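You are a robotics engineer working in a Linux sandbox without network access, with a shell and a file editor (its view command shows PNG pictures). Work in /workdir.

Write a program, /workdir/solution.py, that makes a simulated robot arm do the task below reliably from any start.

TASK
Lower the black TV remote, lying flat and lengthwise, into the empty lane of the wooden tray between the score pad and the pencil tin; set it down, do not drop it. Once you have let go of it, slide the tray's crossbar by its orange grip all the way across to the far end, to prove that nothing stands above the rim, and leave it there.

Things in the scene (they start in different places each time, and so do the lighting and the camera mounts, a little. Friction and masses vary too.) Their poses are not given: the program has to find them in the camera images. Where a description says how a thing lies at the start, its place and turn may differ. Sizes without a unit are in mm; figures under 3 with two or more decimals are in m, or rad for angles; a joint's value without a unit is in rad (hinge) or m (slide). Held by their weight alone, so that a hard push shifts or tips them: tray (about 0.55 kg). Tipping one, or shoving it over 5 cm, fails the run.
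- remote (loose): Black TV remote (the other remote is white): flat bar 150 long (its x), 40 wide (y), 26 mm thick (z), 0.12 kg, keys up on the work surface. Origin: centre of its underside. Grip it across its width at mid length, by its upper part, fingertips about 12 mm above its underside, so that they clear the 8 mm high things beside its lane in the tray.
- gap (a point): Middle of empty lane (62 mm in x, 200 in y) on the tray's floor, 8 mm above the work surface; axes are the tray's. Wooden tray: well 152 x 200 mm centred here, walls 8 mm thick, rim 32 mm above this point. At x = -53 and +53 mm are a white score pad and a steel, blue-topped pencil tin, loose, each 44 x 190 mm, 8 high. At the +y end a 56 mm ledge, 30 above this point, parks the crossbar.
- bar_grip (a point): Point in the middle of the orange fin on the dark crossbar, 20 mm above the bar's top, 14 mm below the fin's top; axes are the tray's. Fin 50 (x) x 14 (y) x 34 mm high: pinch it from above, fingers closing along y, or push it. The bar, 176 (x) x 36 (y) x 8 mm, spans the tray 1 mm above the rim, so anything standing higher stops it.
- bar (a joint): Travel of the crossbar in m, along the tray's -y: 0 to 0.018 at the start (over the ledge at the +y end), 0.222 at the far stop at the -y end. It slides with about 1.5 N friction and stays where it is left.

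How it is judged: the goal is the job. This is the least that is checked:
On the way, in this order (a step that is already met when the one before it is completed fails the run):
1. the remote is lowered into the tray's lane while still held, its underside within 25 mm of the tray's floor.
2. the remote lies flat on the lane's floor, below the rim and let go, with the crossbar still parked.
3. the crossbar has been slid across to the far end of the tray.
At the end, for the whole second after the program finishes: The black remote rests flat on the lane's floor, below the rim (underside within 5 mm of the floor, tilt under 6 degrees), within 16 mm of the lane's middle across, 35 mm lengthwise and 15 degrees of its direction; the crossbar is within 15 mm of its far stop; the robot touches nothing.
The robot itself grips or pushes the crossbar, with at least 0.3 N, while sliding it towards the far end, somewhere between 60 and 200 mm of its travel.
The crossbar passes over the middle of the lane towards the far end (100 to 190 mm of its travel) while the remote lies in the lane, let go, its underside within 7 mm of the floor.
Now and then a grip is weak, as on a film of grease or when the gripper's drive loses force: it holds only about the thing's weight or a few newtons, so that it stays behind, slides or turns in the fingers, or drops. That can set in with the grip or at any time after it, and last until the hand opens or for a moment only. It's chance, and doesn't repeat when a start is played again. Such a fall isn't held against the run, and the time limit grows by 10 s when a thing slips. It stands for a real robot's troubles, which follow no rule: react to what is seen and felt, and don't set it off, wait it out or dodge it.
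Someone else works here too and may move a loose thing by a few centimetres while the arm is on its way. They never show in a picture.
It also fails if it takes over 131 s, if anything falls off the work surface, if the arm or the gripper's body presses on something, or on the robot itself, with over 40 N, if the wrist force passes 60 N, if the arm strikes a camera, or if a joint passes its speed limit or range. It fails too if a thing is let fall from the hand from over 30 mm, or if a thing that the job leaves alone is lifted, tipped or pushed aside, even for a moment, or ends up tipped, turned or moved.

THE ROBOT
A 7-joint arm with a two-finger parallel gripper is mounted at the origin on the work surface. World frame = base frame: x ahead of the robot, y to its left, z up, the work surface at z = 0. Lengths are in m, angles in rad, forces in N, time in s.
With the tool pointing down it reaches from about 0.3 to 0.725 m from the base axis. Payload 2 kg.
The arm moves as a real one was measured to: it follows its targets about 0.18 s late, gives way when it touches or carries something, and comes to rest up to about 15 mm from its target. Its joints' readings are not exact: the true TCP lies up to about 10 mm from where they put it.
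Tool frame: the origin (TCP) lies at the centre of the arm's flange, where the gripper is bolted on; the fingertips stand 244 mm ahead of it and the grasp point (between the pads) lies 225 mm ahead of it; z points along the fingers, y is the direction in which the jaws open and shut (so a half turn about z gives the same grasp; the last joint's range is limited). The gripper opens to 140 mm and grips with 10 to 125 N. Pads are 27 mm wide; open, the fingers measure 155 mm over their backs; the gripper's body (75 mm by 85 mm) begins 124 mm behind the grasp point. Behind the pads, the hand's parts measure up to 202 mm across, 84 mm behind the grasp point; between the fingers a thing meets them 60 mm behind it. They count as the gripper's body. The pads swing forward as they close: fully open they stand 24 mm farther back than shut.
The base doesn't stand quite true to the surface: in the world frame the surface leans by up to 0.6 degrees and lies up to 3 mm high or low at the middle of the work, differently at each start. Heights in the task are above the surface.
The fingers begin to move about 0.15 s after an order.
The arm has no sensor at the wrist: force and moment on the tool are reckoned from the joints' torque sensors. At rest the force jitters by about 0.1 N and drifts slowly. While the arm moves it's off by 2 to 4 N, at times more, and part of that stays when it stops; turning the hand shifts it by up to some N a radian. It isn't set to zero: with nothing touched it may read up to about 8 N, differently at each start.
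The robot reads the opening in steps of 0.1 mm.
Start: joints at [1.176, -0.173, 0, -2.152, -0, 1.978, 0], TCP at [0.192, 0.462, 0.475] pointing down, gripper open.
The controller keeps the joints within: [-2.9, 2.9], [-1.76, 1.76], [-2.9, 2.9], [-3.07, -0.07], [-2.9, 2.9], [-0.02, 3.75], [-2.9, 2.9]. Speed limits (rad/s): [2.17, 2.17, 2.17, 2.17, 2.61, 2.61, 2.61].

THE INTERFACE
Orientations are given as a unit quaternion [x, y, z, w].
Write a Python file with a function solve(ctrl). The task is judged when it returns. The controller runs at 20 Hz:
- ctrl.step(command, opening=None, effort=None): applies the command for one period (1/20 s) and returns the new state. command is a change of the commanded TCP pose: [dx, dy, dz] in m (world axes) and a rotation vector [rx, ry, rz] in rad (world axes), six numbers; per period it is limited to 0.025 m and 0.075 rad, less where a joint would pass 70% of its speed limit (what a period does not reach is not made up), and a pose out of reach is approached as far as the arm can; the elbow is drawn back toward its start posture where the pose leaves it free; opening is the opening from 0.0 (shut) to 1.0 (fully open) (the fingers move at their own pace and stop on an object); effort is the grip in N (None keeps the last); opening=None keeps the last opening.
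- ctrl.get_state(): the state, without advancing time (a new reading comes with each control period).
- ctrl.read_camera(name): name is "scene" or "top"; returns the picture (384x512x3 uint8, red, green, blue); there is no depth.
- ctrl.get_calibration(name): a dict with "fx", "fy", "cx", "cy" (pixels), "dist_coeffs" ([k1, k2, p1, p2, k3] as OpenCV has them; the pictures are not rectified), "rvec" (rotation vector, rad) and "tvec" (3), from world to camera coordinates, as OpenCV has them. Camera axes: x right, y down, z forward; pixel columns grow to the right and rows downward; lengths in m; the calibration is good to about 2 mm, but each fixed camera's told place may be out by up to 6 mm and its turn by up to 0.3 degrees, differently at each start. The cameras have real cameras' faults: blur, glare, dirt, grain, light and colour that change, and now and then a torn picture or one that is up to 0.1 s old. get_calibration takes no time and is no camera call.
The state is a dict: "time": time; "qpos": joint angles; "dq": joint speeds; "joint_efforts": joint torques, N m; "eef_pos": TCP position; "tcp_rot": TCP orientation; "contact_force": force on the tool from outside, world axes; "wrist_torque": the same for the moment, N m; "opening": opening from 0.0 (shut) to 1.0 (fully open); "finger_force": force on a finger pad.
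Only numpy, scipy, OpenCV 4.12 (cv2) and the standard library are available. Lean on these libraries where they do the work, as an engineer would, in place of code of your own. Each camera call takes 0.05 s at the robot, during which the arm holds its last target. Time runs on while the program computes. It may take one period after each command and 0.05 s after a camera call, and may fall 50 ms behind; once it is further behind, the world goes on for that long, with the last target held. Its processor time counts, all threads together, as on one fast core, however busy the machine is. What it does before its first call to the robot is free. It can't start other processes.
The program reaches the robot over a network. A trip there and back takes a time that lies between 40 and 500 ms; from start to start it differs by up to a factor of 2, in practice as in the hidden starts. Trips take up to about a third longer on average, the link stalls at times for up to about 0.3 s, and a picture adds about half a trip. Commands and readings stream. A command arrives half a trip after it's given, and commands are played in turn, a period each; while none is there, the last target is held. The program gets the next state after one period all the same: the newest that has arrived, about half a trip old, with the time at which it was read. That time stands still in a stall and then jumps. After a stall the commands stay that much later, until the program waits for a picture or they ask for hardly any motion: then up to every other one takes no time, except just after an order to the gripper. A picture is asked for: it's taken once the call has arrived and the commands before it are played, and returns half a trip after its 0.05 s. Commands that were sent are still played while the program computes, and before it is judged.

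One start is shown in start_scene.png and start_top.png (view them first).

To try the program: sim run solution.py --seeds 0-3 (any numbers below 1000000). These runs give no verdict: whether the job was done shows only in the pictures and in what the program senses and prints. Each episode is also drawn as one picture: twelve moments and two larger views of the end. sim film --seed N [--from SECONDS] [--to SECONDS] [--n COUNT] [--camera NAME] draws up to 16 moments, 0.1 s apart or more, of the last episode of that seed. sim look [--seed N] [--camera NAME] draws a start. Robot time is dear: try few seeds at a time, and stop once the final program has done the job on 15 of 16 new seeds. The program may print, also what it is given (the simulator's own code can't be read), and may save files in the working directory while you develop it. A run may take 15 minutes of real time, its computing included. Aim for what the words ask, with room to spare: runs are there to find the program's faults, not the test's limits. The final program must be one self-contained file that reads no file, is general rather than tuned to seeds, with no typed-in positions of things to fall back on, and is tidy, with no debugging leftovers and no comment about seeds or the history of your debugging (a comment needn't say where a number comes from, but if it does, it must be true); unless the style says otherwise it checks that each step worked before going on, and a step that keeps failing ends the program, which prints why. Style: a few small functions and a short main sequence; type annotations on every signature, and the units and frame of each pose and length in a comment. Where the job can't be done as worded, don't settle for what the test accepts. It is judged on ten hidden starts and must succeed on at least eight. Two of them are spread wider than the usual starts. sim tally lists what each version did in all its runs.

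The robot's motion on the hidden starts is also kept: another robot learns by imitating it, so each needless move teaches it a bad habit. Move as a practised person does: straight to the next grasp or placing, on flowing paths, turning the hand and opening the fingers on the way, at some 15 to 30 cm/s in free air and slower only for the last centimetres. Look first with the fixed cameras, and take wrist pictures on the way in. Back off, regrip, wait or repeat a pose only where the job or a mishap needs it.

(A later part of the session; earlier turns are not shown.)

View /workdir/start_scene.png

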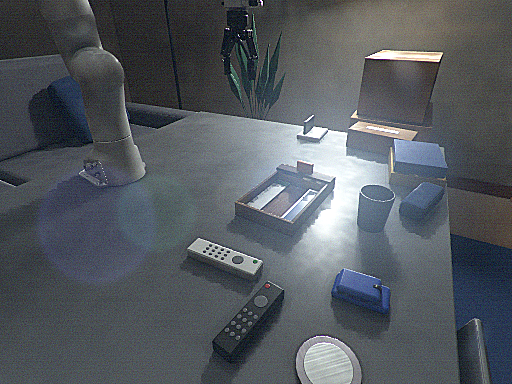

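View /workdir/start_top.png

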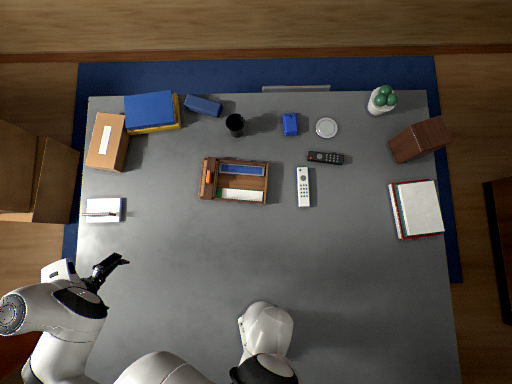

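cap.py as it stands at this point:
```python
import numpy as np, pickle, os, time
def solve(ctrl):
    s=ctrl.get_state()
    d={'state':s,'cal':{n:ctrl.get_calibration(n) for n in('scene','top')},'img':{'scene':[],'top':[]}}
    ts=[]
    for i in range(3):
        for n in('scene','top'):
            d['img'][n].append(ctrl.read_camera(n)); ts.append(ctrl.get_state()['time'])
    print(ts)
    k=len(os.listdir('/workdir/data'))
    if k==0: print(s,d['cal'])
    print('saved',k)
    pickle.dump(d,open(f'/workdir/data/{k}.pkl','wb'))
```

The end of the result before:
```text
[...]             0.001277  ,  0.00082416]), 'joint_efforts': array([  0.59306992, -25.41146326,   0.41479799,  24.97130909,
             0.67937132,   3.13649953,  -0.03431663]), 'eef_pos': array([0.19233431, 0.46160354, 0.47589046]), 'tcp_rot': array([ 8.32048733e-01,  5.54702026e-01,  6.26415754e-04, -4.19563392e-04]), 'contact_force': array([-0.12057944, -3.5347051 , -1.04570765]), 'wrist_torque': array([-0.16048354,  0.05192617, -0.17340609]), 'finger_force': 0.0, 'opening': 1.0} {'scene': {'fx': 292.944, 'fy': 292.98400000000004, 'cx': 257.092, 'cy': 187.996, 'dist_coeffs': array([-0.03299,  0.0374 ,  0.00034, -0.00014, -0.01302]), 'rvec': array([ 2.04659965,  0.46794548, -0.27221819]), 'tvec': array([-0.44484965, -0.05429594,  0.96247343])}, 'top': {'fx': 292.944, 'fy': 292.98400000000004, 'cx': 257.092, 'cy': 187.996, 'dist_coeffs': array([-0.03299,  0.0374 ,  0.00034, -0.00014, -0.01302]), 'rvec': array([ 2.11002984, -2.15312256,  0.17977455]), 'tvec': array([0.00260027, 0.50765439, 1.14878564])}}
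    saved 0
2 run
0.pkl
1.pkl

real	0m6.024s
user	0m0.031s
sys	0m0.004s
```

```bash
cd /workdir; mv data/0.pkl data/s1.pkl; mv data/1.pkl data/s0.pkl; cat > cap.py <<'E'
import numpy as np, pickle, os, time
def solve(ctrl):
    s=ctrl.get_state()
    d={'state':s,'cal':{n:ctrl.get_calibration(n) for n in('scene','top')},'img':{'scene':[],'top':[]}}
    for i in range(2):
        for n in('scene','top'):
            d['img'][n].append(ctrl.read_camera(n))
    k='%d'%abs(d['cal']['top']['tvec'][0]*1e9)
    print('saved',k, ctrl.get_state()['time'])
    pickle.dump(d,open(f'/workdir/data/{k}.pkl','wb'))
E
sim run cap.py --seeds 2-17 > cap.log; python3 - <<'E'
import re,os
t=open('cap.log').read()
for s,k,tt in re.findall(r'seed (\d+):.*?saved (\d+) (\S+)',t,re.S):
    os.rename(f'data/{k}.pkl',f'data/s{s}.pkl'); print(s,tt)
E
cat > mont.py <<'E'
import pickle,cv2,numpy as np
for n in('scene','top'):
  for j in range(2):
    ims=[]
    for s in range(9*j,9*j+9):
        d=pickle.load(open(f'data/s{s}.pkl','rb')); im=d['img'][n][0][...,::-1].copy(); cv2.putText(im,str(s),(5,20),0,.7,(0,255,255),2); ims.append(im)
    cv2.imwrite(f'pics/m_{n}{j}.png',np.vstack([np.hstack(ims[i*3:i*3+3]) for i in range(3)]))
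E
python3 mont.py
```

View /workdir/pics/m_scene0.png

View /workdir/pics/m_top0.png

View /workdir/pics/m_scene1.png

View /workdir/pics/m_top1.png

```text
2 2.3583
3 1.8917
4 3.1083
5 3.2333
6 2.875
7 2.9417
8 2.6
9 2.6167
10 1.925
11 3.2167
12 2.5417
13 3.3
14 3.1167
15 3.3167
16 2.1667
17 2.5083
```

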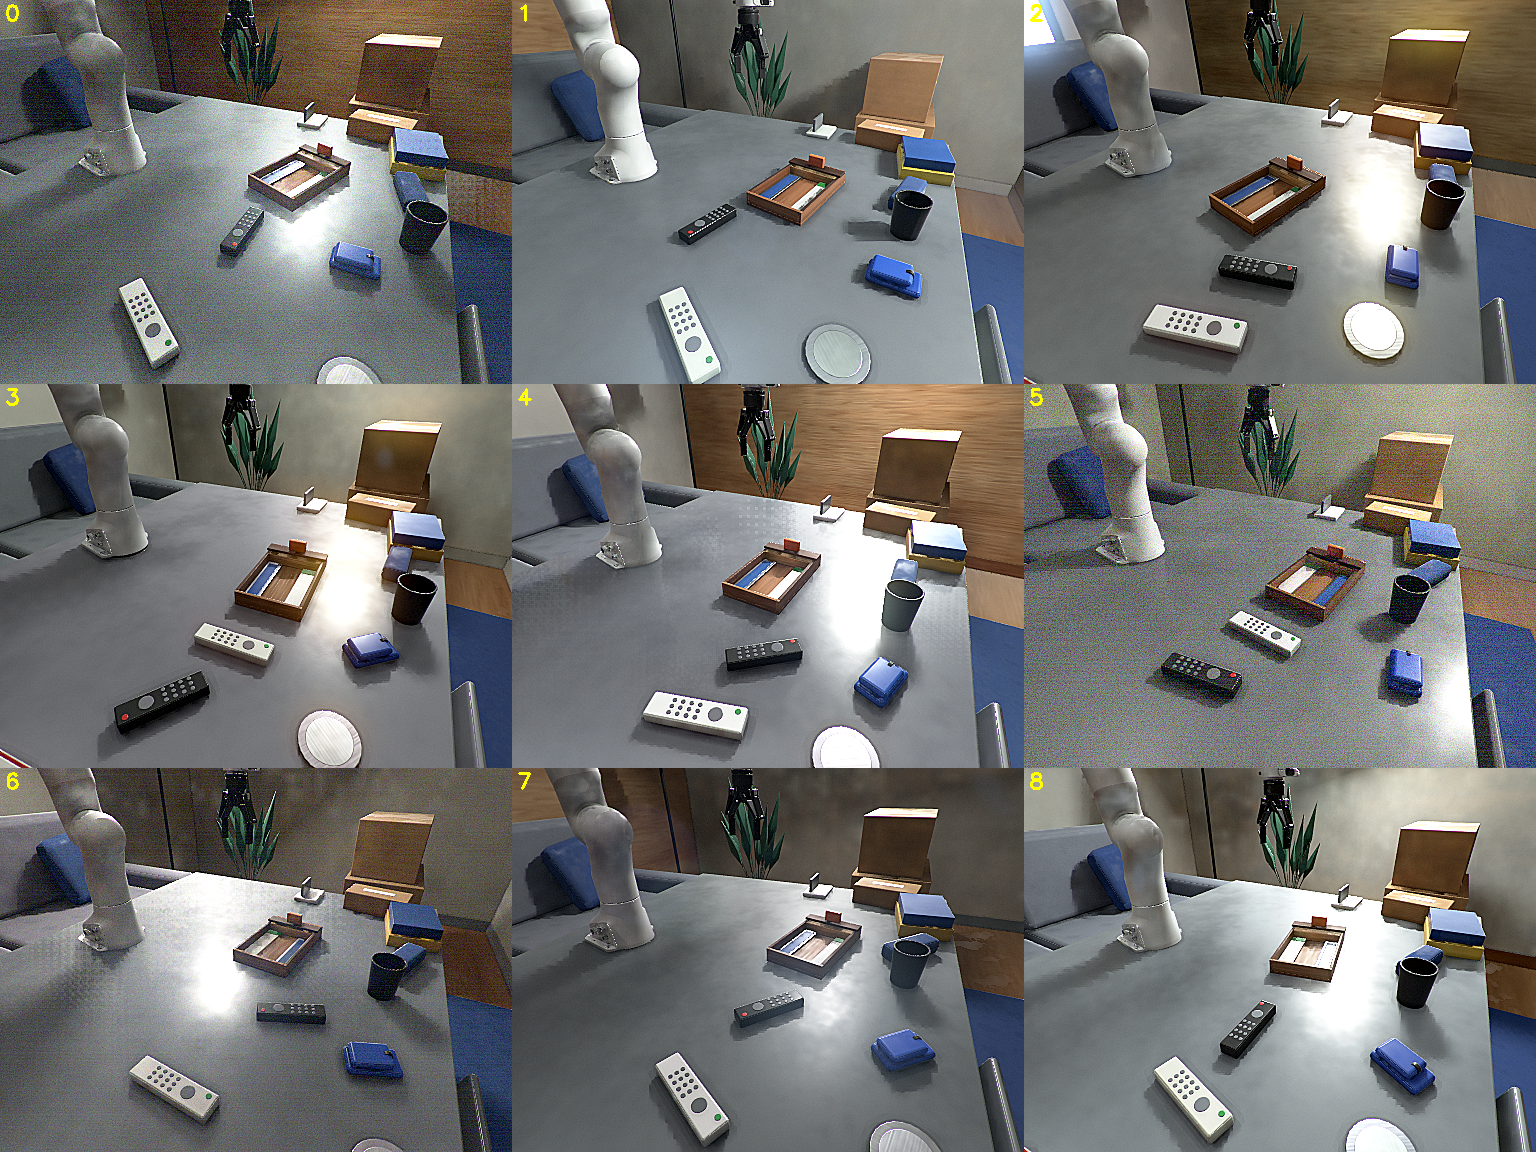

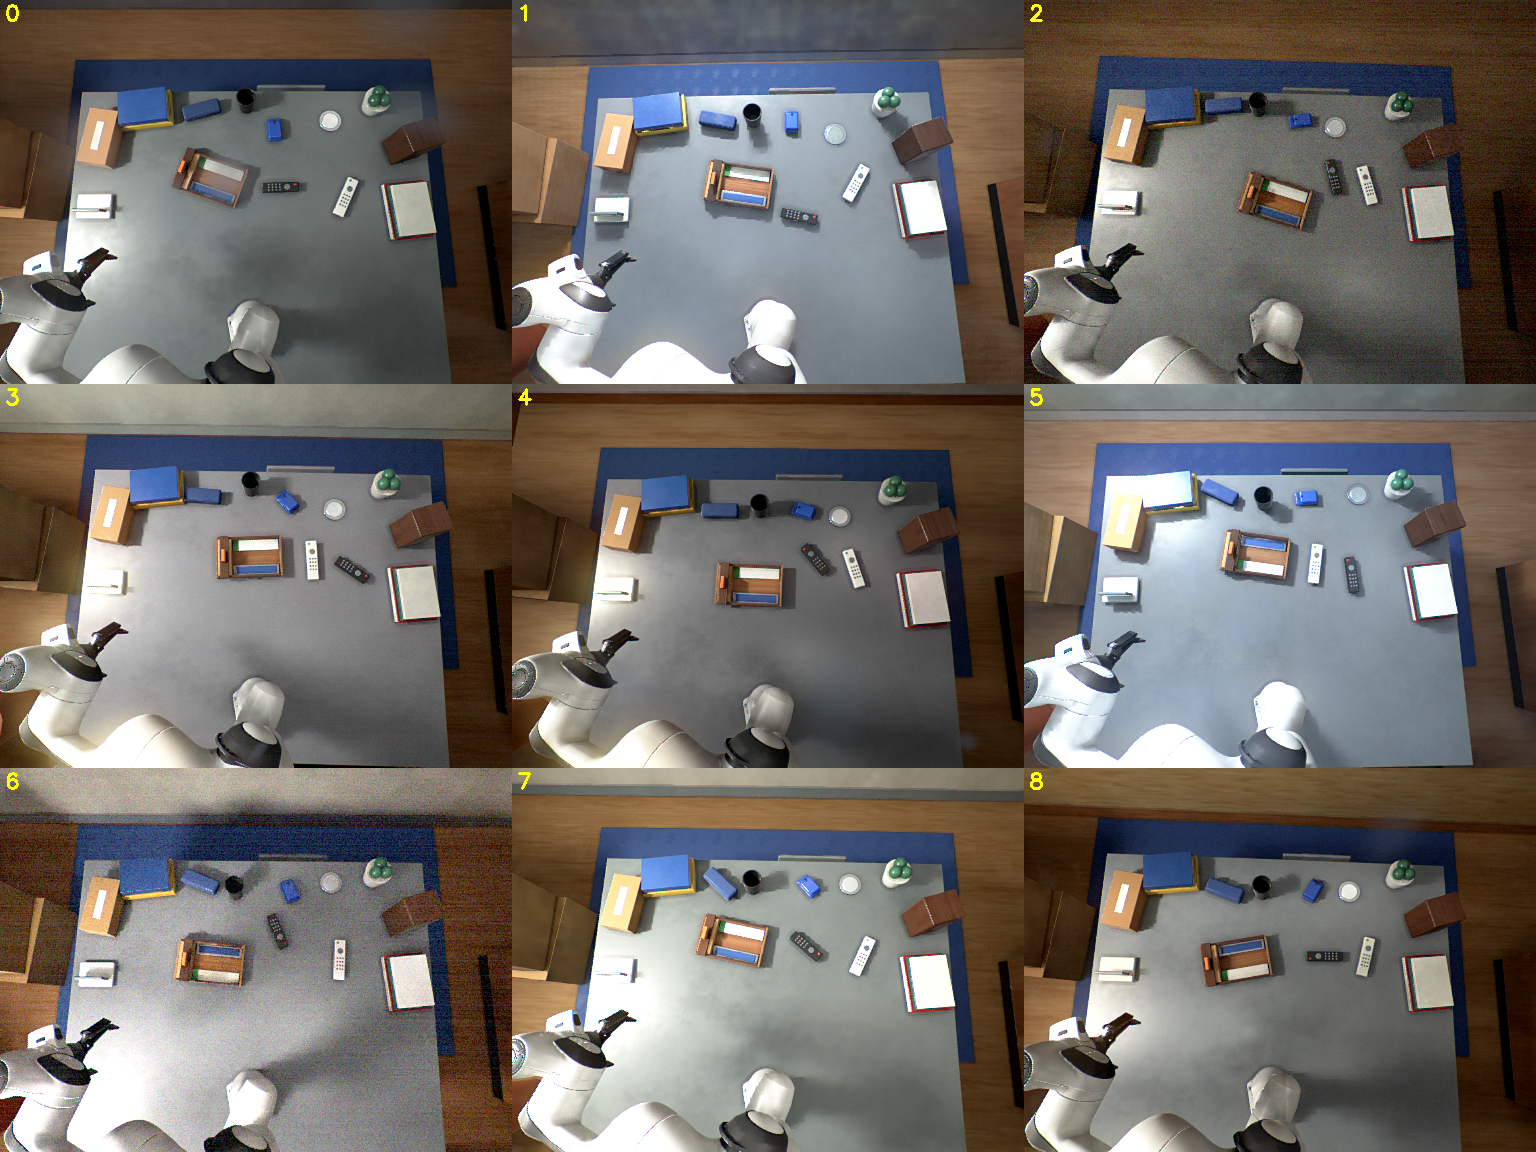

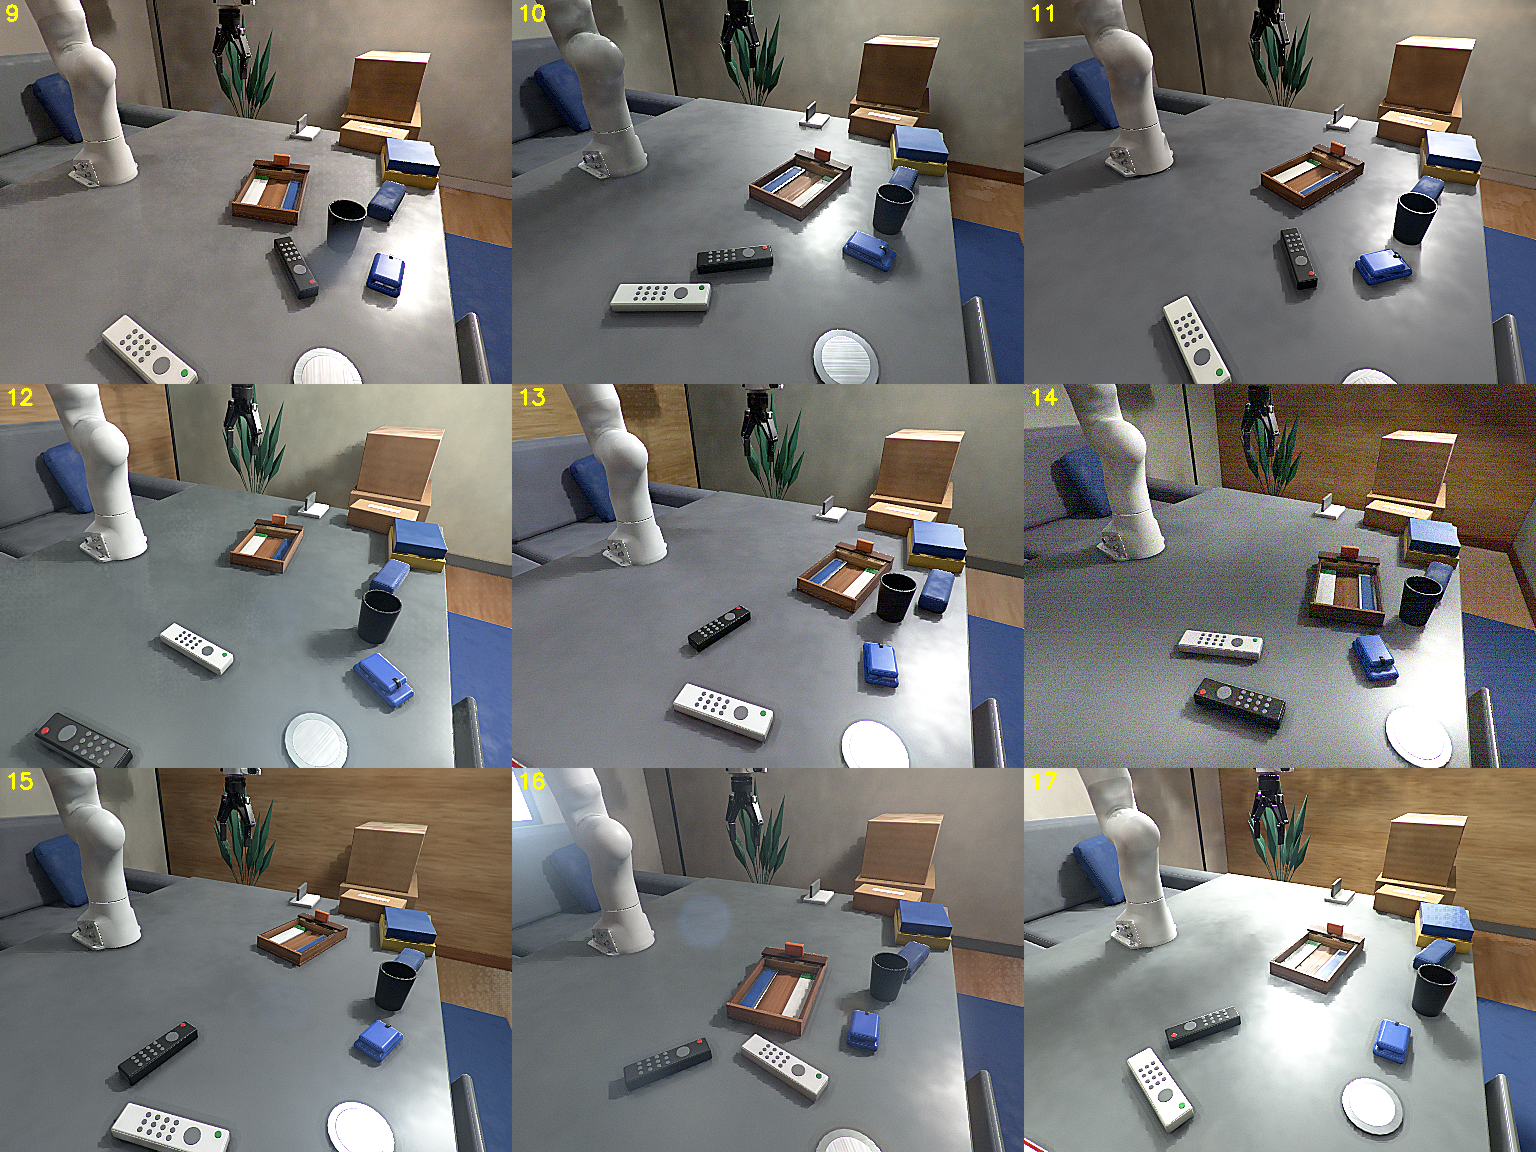

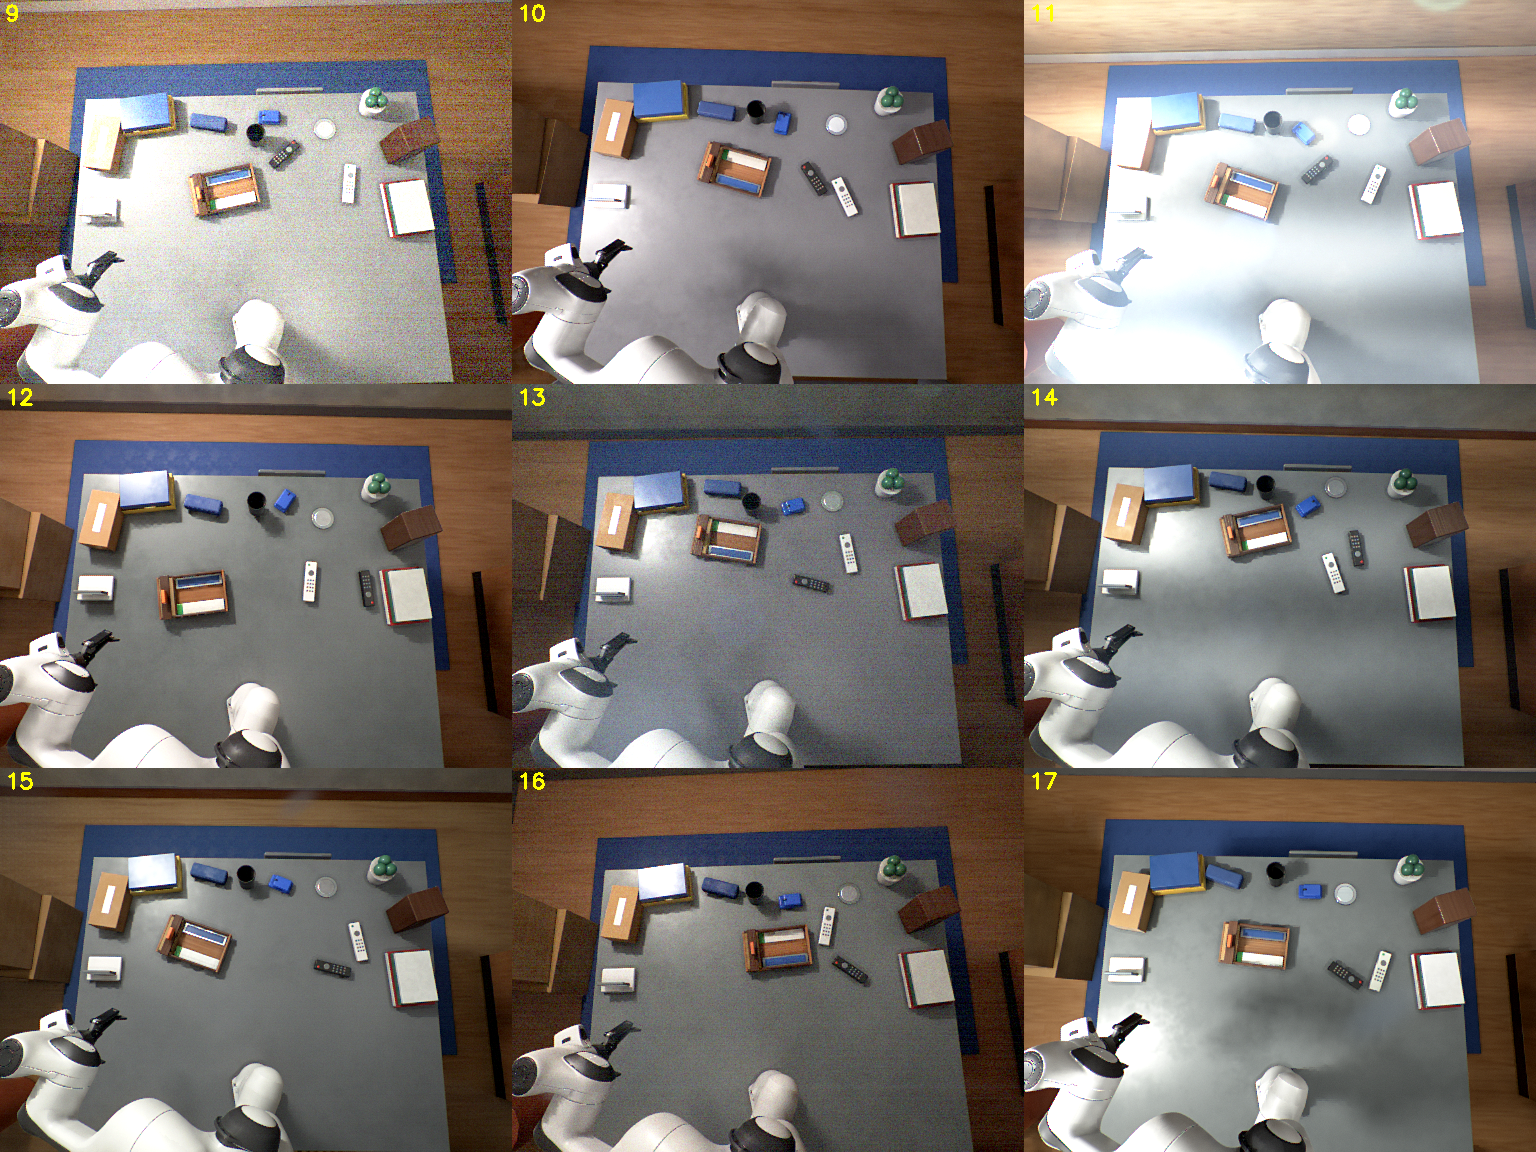

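```bash
cd /workdir; cat > z.py <<'E'
import pickle,cv2,numpy as np
for s in range(0,18,3):
    d=pickle.load(open(f'data/s{s}.pkl','rb'))
    for n in('scene','top'):
        c=d['cal'][n];R=cv2.Rodrigues(c['rvec'])[0];print(s,n,(-R.T@c['tvec']).round(3),R[2].round(2),c['fx'],c['cx'],end=' | ')
    print(d['state']['contact_force'].round(1))
L=lambda s,n:pickle.load(open(f'data/s{s}.pkl','rb'))['img'][n][0][...,::-1]
z=lambda im,x,y,w,h,k:cv2.resize(im[y:y+h,x:x+w],None,fx=k,fy=k,interpolation=cv2.INTER_CUBIC)
a=np.hstack([z(L(16,'scene'),205,160,128,112,6),z(L(12,'top'),148,178,96,84,8)])
b=np.hstack([z(L(3,'scene'),100,260,128,112,6),z(L(1,'scene'),190,0,128,112,6)])
cv2.imwrite('pics/z.png',np.vstack([a,b]))
E
python3 z.py
```

View /workdir/pics/z.png

```text
0 scene [ 0.77  -0.566  0.469] [-0.37  0.75 -0.54] 292.944 257.092 | 0 top [ 0.313 -0.026  1.198] [ 0.17  0.   -0.99] 292.944 257.092 | [ 2.2  2.4 -3.9]
3 scene [ 0.784 -0.574  0.455] [-0.38  0.75 -0.54] 292.944 257.092 | 3 top [ 0.308 -0.012  1.219] [ 0.15  0.01 -0.99] 292.944 257.092 | [1.5 0.8 1.7]
6 scene [ 0.775 -0.57   0.461] [-0.37  0.76 -0.52] 292.944 257.092 | 6 top [ 0.341 -0.025  1.214] [ 0.15  0.   -0.99] 292.944 257.092 | [-0.5  3.8  0.3]
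9 scene [ 0.78  -0.555  0.441] [-0.38  0.78 -0.5 ] 292.944 257.092 | 9 top [ 0.314 -0.005  1.222] [ 0.17 -0.01 -0.99] 292.944 257.092 | [-1.1 -0.7 -0.8]
12 scene [ 0.773 -0.555  0.47 ] [-0.37  0.75 -0.55] 292.944 257.092 | 12 top [0.307 0.004 1.21 ] [ 0.17 -0.02 -0.99] 292.944 257.092 | [ 2.9  3.3 -0.9]
15 scene [ 0.771 -0.591  0.434] [-0.36  0.79 -0.49] 292.944 257.092 | 15 top [ 0.301 -0.014  1.219] [ 0.16  0.01 -0.99] 292.944 257.092 | [ 0.3 -0.7  0.1]
```

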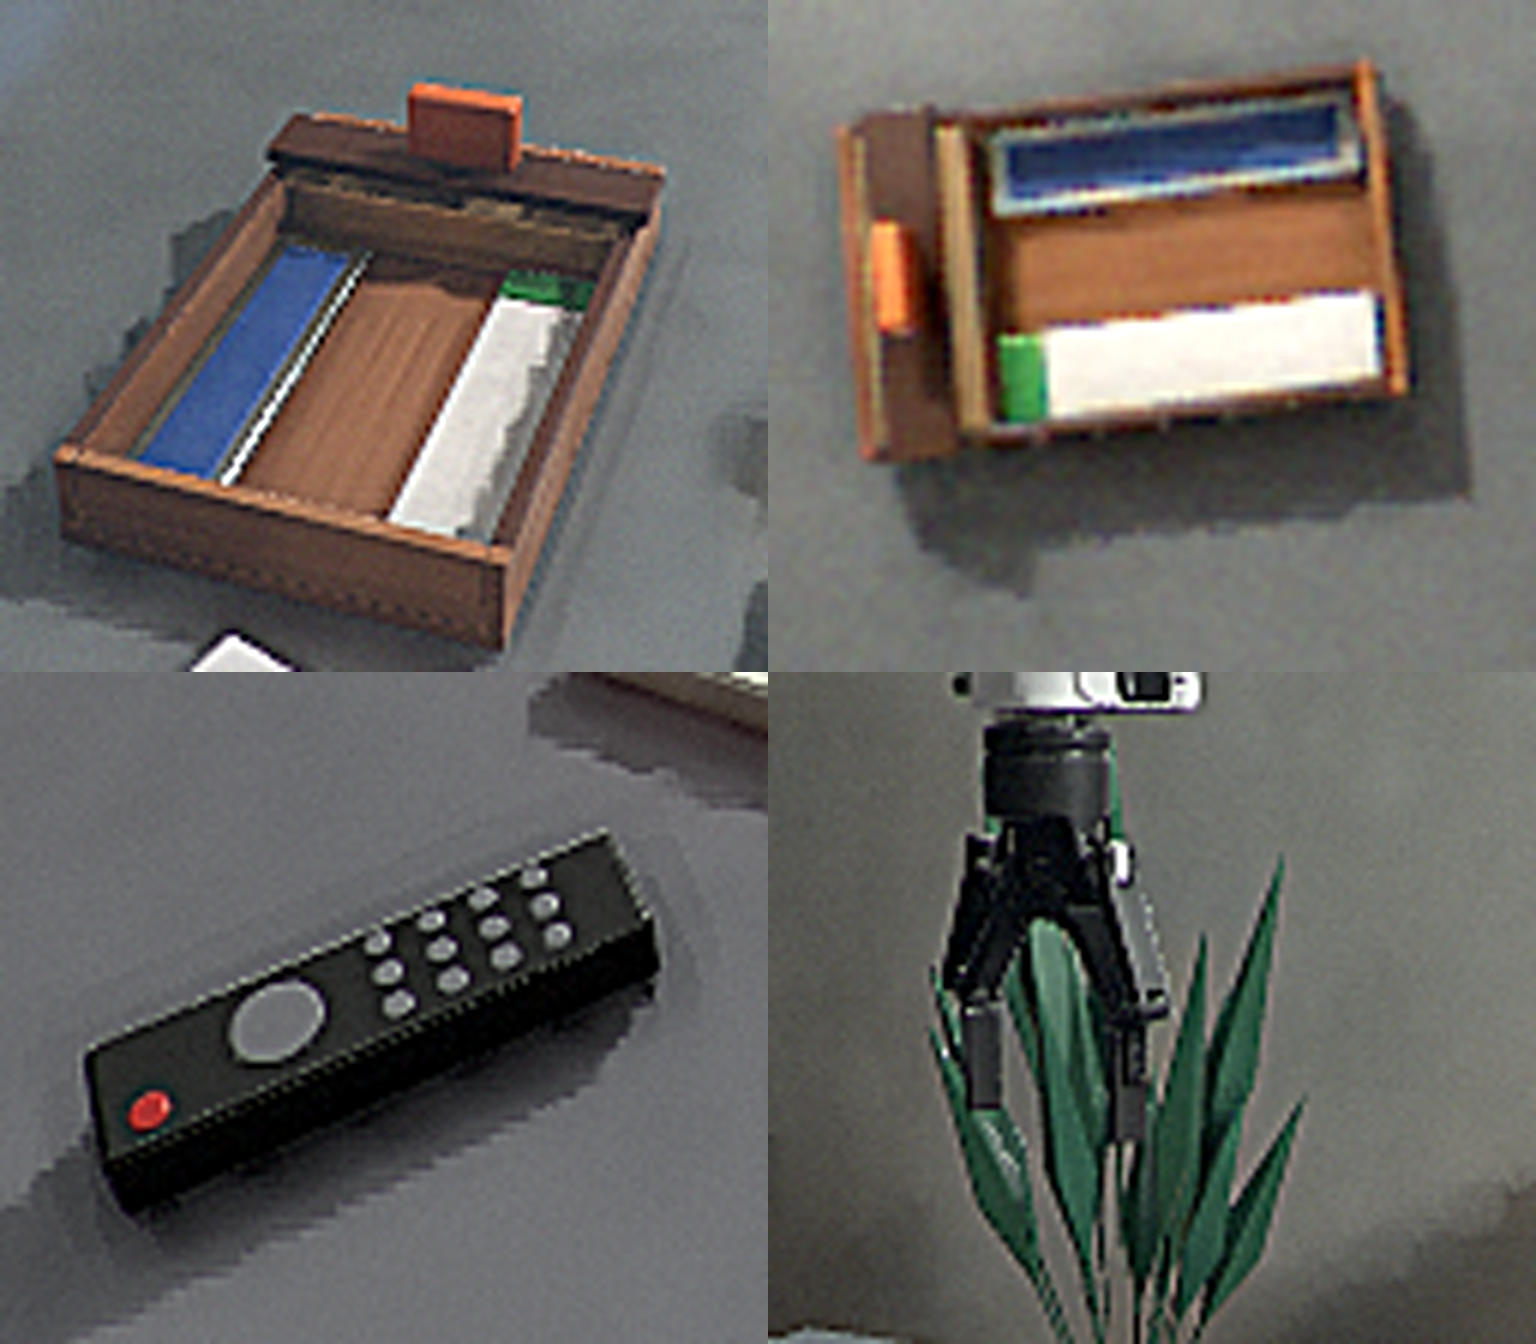

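```bash
cd /workdir; cat > vis.py <<'E'
import itertools
from dataclasses import dataclass
import cv2, numpy as np
from scipy.spatial.transform import Rotation as Rot
Array=np.ndarray

def boxes(*rows): return np.array(rows,float).reshape(-1,3,2)/1000
REMOTE=boxes((-75,75,-20,20,0,25))
TRAY=boxes((-84,-76,-108,156,0,40),(76,84,-108,156,0,40),(-84,84,-108,-100,0,40),(-76,76,100,156,0,38),
           (-75,-31,-95,95,8,16),(31,75,-95,95,8,16))
BAR=boxes((-88,88,-18,18,41,49),(-25,25,-7,7,49,83))

@dataclass
class Pose:
    p: Array
    R: Array
    @property
    def yaw(self): return float(np.arctan2(self.R[1,0],self.R[0,0]))
    def at(self,pts): return np.asarray(pts)@self.R.T+self.p
def turn(a): return Rot.from_euler('z',a).as_matrix()

class View:
    def __init__(self,img,cal):
        self.raw=img
        self.image=cv2.GaussianBlur(np.log(img.astype(np.float32)+25),(0,0),0.7)
        self.cal=cal
        self.K=np.array([[cal['fx'],0,cal['cx']],[0,cal['fy'],cal['cy']],[0,0,1]])
        self.eye=-cv2.Rodrigues(cal['rvec'])[0].T@cal['tvec']
    def project(self,pts):
        c=self.cal
        return cv2.projectPoints(pts.reshape(-1,3),c['rvec'],c['tvec'],self.K,c['dist_coeffs'])[0].reshape(*pts.shape[:-1],2)
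    def sample(self,px):
        m=px.reshape(len(px),-1,2).astype(np.float32)
        return cv2.remap(self.image,m,None,cv2.INTER_LINEAR,borderMode=cv2.BORDER_REPLICATE).reshape(*px.shape[:-1],3)

CELL=.004
GRID=np.stack(np.meshgrid(np.arange(.2,.85,CELL),np.arange(-.65,.55,CELL),indexing='ij'),-1)
def plan(view,z):
    pts=np.dstack([GRID,np.full(GRID.shape[:2],z)])
    return view.sample(view.project(pts))
def stencil(rect,yaw,half):
    g=np.arange(-half,half+1)*CELL
    xy=np.stack(np.meshgrid(g,g,indexing='ij'),-1)@turn(yaw)[:2,:2]
    x0,x1,y0,y1=np.array(rect)/1000
    m=np.clip(np.minimum.reduce([xy[...,0]-x0,x1-xy[...,0],xy[...,1]-y0,y1-xy[...,1]])/CELL+.5,0,1)
    return (m/m.sum()).astype(np.float32)
def search(feat,inside,outside,yaws,half,z):
    best=(-9,None)
    for yaw in yaws:
        mean=lambda r:cv2.filter2D(feat,-1,stencil(r,yaw,half),borderType=cv2.BORDER_REPLICATE)
        ins=[mean(r) for r in inside]; outs=[mean(r) for r in outside]
        sc=(np.min(ins,0)+np.mean(ins,0)-np.max(outs,0)-np.mean(outs,0))/2
        i=np.unravel_index(sc.argmax(),sc.shape)
        if sc[i]>best[0]: best=(sc[i],Pose(np.r_[GRID[i],0],turn(yaw)))
    return best
def spot_remote(top):
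    im=plan(top,.02)
    dark=-im.max(2)-0.5*(im.max(2)-im.min(2))
    return search(dark,[(-72,-25,-17,17),(-25,25,-17,17),(25,72,-17,17)],[(-70,70,24,36),(-70,70,-36,-24),(80,92,-18,18),(-92,-80,-18,18)],np.radians(np.arange(0,180,7.5)),25,.02)
def spot_tray(top):
    im=plan(top,.03)
    brown=im[...,0]-im[...,2]
    return search(brown,[(-25,25,-95,95),(-80,0,105,152),(0,80,105,152)],[(36,70,-90,70),(-70,-36,-90,70),(-80,80,162,180),(-80,80,-135,-116),(92,110,-100,150),(-110,-92,-100,150)],np.radians(np.arange(-90,90,6)),50,.03)

def edge_pieces(bx,piece=.02,n=5):
    out=[]
    for b in bx:
        for ax in range(3):
            k=max(1,round((b[ax,1]-b[ax,0])/piece))
            t=b[ax,0]+(np.arange(k*n)+.5)/(k*n)*(b[ax,1]-b[ax,0])
            for u,v in itertools.product(b[(ax+1)%3],b[(ax+2)%3]):
                out.append(np.roll(np.c_[t,np.full_like(t,u),np.full_like(t,v)],ax,1).reshape(k,n,3))
    return np.concatenate(out)
def hidden(pts,eye,pose,bx):
    o=(pts-pose.p)@pose.R; d=(eye-pts)@pose.R
    t=(bx+[3e-4,-3e-4]-o[:,None,:,None])/(d[:,None,:,None]+1e-12)
    return (t.max(3).min(2)>np.maximum(t.min(3).max(2),0)).any(1)
def visible(view,bx,pose,others=()):
    pts=pose.at(edge_pieces(bx))
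    for ps,b in [(pose,bx),*others]:
        pts=pts[~hidden(pts.reshape(-1,3),view.eye,ps,b).reshape(len(pts),-1).any(1)]
    return pts
STEP=.25
def align(view,bx,pose,reach,others=(),dirs=np.eye(3)[:2]):
    """reach: (m along dirs[0], m along dirs[1], rad)"""
    reach=np.array(reach,float)
    for it in range(2):
        pts=visible(view,bx,pose,others)
        px=view.project(pts)
        t=px[:,-1]-px[:,0]; L=np.linalg.norm(t,axis=1); nrm=t[:,::-1]*[1,-1]/L[:,None]
        mid=pts[:,2]
        moves=[dirs[0],dirs[1],np.cross([0,0,1],mid-pose.p)]
        J=np.array([((view.project(mid+1e-3*m)-px[:,2])*nrm).sum(1)/1e-3 for m in moves])
        half=int((reach@np.abs(J)).max()*1.3/STEP)+8
        s=np.arange(-half,half+1)*STEP
        prof=view.sample(px[:,None]+s[None,:,None,None]*nrm[:,None,None]).mean(2)
        g=np.linalg.norm(np.gradient(cv2.blur(prof,(3,1)),STEP,axis=1),axis=2)
        g=np.sqrt(g+.01)*(L/L.sum())[:,None]
        best=np.zeros(3); span=reach.copy()
        for lvl in range(3):
            n=[max(2,int(np.ceil(span[k]*np.abs(J[k]).max()/1.0))) if span[k]>0 else 0 for k in range(3)]
            cand=best+np.stack(np.meshgrid(*[np.linspace(-span[k],span[k],2*n[k]+1) for k in range(3)]),-1).reshape(-1,3)
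            idx=np.clip(np.rint(cand@J/STEP).astype(int)+half,0,2*half)
            sc=g[np.arange(len(g)),idx].sum(1)
            best=cand[sc.argmax()]; span=span/np.maximum(n,1)
        q=sc.max()/g.mean(1).sum()
        pose=Pose(pose.p+best[:2]@dirs,turn(best[2])@pose.R)
        reach=np.minimum(reach,[.003,.003,.03])
    return pose,sc.max()
def draw(view,items,k=6,size=(128,96)):
    c=view.project(items[0][1].at(items[0][0].mean((0,2))[None]))[0]
    x0=int(np.clip(c[0]-size[0]/2,0,512-size[0]));y0=int(np.clip(c[1]-size[1]/2,0,384-size[1]))
    im=cv2.resize(view.raw[y0:y0+size[1],x0:x0+size[0],::-1],None,fx=k,fy=k,interpolation=cv2.INTER_CUBIC)
    for b,ps in items:
        for e in view.project(visible(view,b,ps,[(p2,b2) for b2,p2 in items])):
            for u in e[::2]: cv2.circle(im,tuple(np.rint((u-[x0,y0]+.5)*k-.5).astype(int).tolist()),1,(0,255,0),-1)
    return im
E
cat > t1.py <<'E'
from vis import *
import pickle,time
A=[];B=[]
for s in range(18):
    d=pickle.load(open(f'data/s{s}.pkl','rb'))
    for k in range(2):
        t0=time.process_time()
        top=View(d['img']['top'][k],d['cal']['top']);sc=View(d['img']['scene'][k],d['cal']['scene'])
        a,r=spot_remote(top);b,t=spot_tray(top);t1=time.process_time()
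        rt,q1=align(top,REMOTE,r,(.008,.008,.12));rs,q2=align(sc,REMOTE,rt,(.02,.02,.05))
        tt,q3=align(top,TRAY,t,(.012,.012,.1));ts,q4=align(sc,TRAY,tt,(.02,.025,.04))
        bs,q5=align(sc,BAR,Pose(ts.at([0,.125,0]),ts.R),(0,.02,0),dirs=ts.R.T[:2])
        bt,q6=align(top,BAR,Pose(tt.at([0,.125,0]),tt.R),(0,.02,0),dirs=tt.R.T[:2])
        f=lambda p:np.r_[p.p[:2]*1000,np.degrees(p.yaw)].round(1)
        print(s,'%.2f %.2f'%(a,b),f(rt),(f(rs)-f(rt)).round(1),f(tt),(f(ts)-f(tt)).round(1),np.round([q1,q2,q3,q4,q5],2),'bar %.1f %.1f'%(((bs.p-ts.p)@ts.R)[1]*1e3,((bt.p-tt.p)@tt.R)[1]*1e3),'%.2f %.2f'%(t1-t0,time.process_time()-t1))
    A.append(np.hstack([draw(sc,[(TRAY,ts),(BAR,bs)],4),draw(top,[(TRAY,tt),(BAR,bt)],4,(96,96)),draw(sc,[(REMOTE,rs)],4,(112,96)),draw(top,[(REMOTE,rt)],8,(48,48))]))
for j in range(4): cv2.imwrite(f'pics/f{j}.png',np.vstack(A[j*4:j*4+4]))
E
python3 t1.py
```

View /workdir/pics/f0.png

```text
0 0.28 0.35 [851.5 324.1  32. ] [16.   5.5 -1.6] [549.3 145.  -19.6] [-13.2   6.5   0.5] [0.36 0.39 0.44 0.7  0.83] bar 149.5 136.6 1.47 0.07
0 0.27 0.36 [845.5 320.8  30.4] [18.1  8.1 -7.3] [549.3 145.  -19.6] [-13.2   6.5   0.5] [0.35 0.42 0.44 0.7  0.85] bar 149.5 136.6 1.45 0.06
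1 0.48 0.43 [755.5 198.8  79.5] [ 14.4 -10.8   0.8] [525.8  92.6  -9.4] [  6.  -13.   -0.6] [0.48 0.41 0.55 0.64 0.76] bar 124.5 124.6 1.47 0.06
1 0.48 0.43 [755.1 198.   78.2] [18.2 -9.5  4.4] [526.   93.4  -9.3] [  5.6 -13.6  -0.6] [0.48 0.41 0.55 0.65 0.76] bar 124.5 124.6 1.48 0.06
2 0.30 0.61 [ 430.8 -150.   163.7] [19.2 17.3  0.6] [456.6 -21.  -16.1] [-6.6 -1.   0.2] [0.54 0.47 0.64 0.76 0.79] bar 128.6 126.6 1.39 0.11
2 0.29 0.58 [835.4 326.4  29.3] [ 20.2 -10.   -6.7] [457.4 -20.6 -16.6] [-7.5 -1.8  0.6] [0.42 0.45 0.63 0.76 0.79] bar 128.6 125.5 1.61 0.12
3 0.30 0.53 [ 549.5 -119.2    3.8] [27.5 20.3  0.6] [558.   13.    3.4] [0.2 0.  0. ] [0.46 0.56 0.59 0.68 0.77] bar 125.9 128.0 1.53 0.12
3 0.31 0.54 [ 550.1 -119.7    4.3] [16.  19.9 -0.3] [557.6  12.6   3.4] [1.3 0.  0. ] [0.46 0.54 0.59 0.68 0.77] bar 125.9 128.0 1.64 0.11
4 0.49 0.56 [861.6  51.   17.2] [ 1.  13.4  3.6] [459.4  53.8  -2.3] [-3.9  7.4  0.6] [0.35 0.2  0.55 0.69 0.78] bar 134.6 129.6 1.52 0.12
4 0.50 0.57 [858.   61.3  17.2] [-21.5 -14.6  -6.8] [459.4  53.8  -2.3] [-3.9  7.4  0.6] [0.37 0.27 0.56 0.69 0.79] bar 134.6 129.6 1.62 0.10
5 0.34 0.40 [496.4 142.8  79.8] [-15.7   0.7   2.4] [577.6  59.8  -8.6] [ 0.4 -2.   0. ] [0.43 0.47 0.52 0.66 0.72] bar 120.5 123.0 1.37 0.10
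5 0.35 0.42 [490.5 108.1  82.7] [-17.5 -21.7  -1.5] [578.   59.6  -8.2] [-0.2 -2.  -0.6] [0.49 0.52 0.53 0.66 0.72] bar 120.5 124.0 1.43 0.10
6 0.49 0.55 [832.   94.3  18.6] [11.5 -7.5  2. ] [487.6 141.6  -4.8] [-2.2  8.  -0.3] [0.47 0.36 0.55 0.65 0.73] bar 124.3 123.0 1.38 0.05
6 0.46 0.53 [835.9  97.8  22.1] [ 6.9 -7.7  4. ] [487.4 142.3  -5. ] [-1.9  7.9  0.1] [0.46 0.37 0.55 0.65 0.72] bar 124.2 122.8 1.19 0.06
7 0.33 0.60 [539.3   6.3 -10. ] [-0.8 16.6 -0.7] [566.  133.6 -11.1] [-0.9  7.4  0.2] [0.47 0.33 0.54 0.68 0.84] bar 135.5 113.9 1.41 0.06
7 0.34 0.62 [539.3   5.5  -9.4] [ 5.5 15.9 -2.1] [566.  133.6 -11.1] [-0.9  7.4  0.2] [0.48 0.34 0.57 0.68 0.85] bar 135.5 114.2 1.48 0.06
8 0.58 0.60 [824.5  74.4  21.5] [ 15.  -17.1  -5.2] [493.6 127.   11.4] [ 9.2 -6.3  0. ] [0.44 0.33 0.63 0.76 0.88] bar 132.3 116.1 1.45 0.06
8 0.54 0.60 [824.1  76.5  24.9] [ 14.1 -13.1  -2.3] [493.6 127.   11.4] [ 9.2 -6.3  0. ] [0.43 0.32 0.63 0.76 0.88] bar 132.3 116.1 1.40 0.06
9 0.32 0.42 [756.9  -1.2   8.9] [10.6  6.3  0.1] [525.6  97.   11.4] [-12.2   1.1  -0.3] [0.45 0.36 0.54 0.69 0.81] bar 124.2 124.6 1.47 0.06
9 0.30 0.43 [761.1  -3.2  14.5] [ 7.3  7.9 -5.5] [526.   97.   11.1] [-13.2   2.    0. ] [0.44 0.35 0.55 0.69 0.81] bar 124.2 124.6 1.41 0.06
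10 0.52 0.52 [839.4  55.5  15.8] [10.1 -5.6 -5.3] [559.   94.6 -13.8] [ 0.4  9.  -0.4] [0.44 0.29 0.55 0.73 0.8 ] bar 129.6 127.6 1.42 0.09
10 0.51 0.53 [838.5  53.8  15.4] [ 12.  -10.5  -6.7] [559.   94.6 -13.8] [ 0.4  9.  -0.4] [0.44 0.3  0.54 0.73 0.81] bar 129.6 127.6 1.61 0.10
11 0.23 0.30 [453.9  15.  160.3] [20.4  3.3  0.5] [487.  140.  -18.5] [  6.1 -10.6  -0.2] [0.34 0.55 0.45 0.75 0.77] bar 131.8 114.6 1.52 0.06
11 0.22 0.28 [432.8  10.4 162.2] [15.5 16.6 -1.3] [487.  140.  -18.5] [ 6.9 -8.3 -0.6] [0.35 0.54 0.45 0.74 0.77] bar 128.6 114.6 1.38 0.06
12 0.55 0.57 [834.8 -27.7 163.3] [-18.  -21.8  -0.1] [423.  215.4   7.2] [  5.  -12.5  -0.2] [0.42 0.21 0.64 0.61 0.7 ] bar 124.3 114.6 1.45 0.06
12 0.54 0.57 [834.8 -26.4 166.2] [-4.4 -5.7  3.8] [423.  215.4   7.2] [  5.  -12.5  -0.2] [0.42 0.2  0.64 0.61 0.69] bar 124.3 114.6 1.51 0.06
13 0.37 0.40 [866.1  56.8 156.6] [10.6 -3.1  5.4] [646.4 144.4  -9.6] [-8.2 -4.1  0. ] [0.38 0.3  0.55 0.7  0.81] bar 130.5 114.5 1.49 0.09
13 0.36 0.43 [866.9  65.8 163.1] [ 5.8 -8.5  6.3] [646.8 145.1  -9.4] [-8.4 -5.7 -0.3] [0.38 0.31 0.57 0.7  0.8 ] bar 131.8 113.6 1.65 0.10
14 0.36 0.43 [559.  112.1 109. ] [ 1.9 -6.7 -3.7] [671.   68.6  14.3] [-1.6  0.8  0.1] [0.48 0.58 0.57 0.69 0.76] bar 129.5 127.4 1.55 0.06
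14 0.40 0.44 [568.   81.9 109. ] [  3.5 -15.3  -3.7] [671.1  68.6  14.6] [-1.5  0.9 -0.2] [0.54 0.58 0.59 0.67 0.79] bar 126.9 127.4 1.40 0.06
15 0.40 0.49 [541.  348.8  -9. ] [ 5.7 17.7  0.9] [539.4 233.1 -17.8] [ 3.9  2.5 -0.3] [0.53 0.55 0.57 0.63 0.74] bar 124.3 133.6 1.34 0.05
15 0.34 0.42 [836.3 195.3  76.9] [-7.8 17.2  3.4] [539.  232.4 -17.8] [ 4.3  3.  -0.6] [0.49 0.42 0.51 0.64 0.74] bar 124.2 134.6 1.41 0.06
16 0.56 0.57 [859.9  51.1 164.9] [17.4 22.4  6.8] [558.6 -62.    5.6] [ 5.   5.9 -0.6] [0.39 0.17 0.6  0.53 0.59] bar 123.6 125.5 1.46 0.11
16 0.56 0.57 [861.8  50.1 156. ] [ 18.2 -14.8   4.7] [559.  -62.6   5.9] [ 4.5  6.5 -1. ] [0.42 0.17 0.58 0.53 0.59] bar 123.6 125.5 1.64 0.11
17 0.26 0.54 [835.8 343.4  28.3] [-18.4  25.7  -6.9] [537.6  91.6  -5.3] [ 7.2 -2.7  0.4] [0.36 0.41 0.51 0.66 0.76] bar 123.0 122.7 1.56 0.06
17 0.27 0.55 [547.6 -37.2 173.7] [22.8 13.7  1.5] [537.6  91.6  -5.3] [ 7.2 -2.7  0.4] [0.54 0.49 0.52 0.66 0.75] bar 123.0 122.7 1.47 0.07
```

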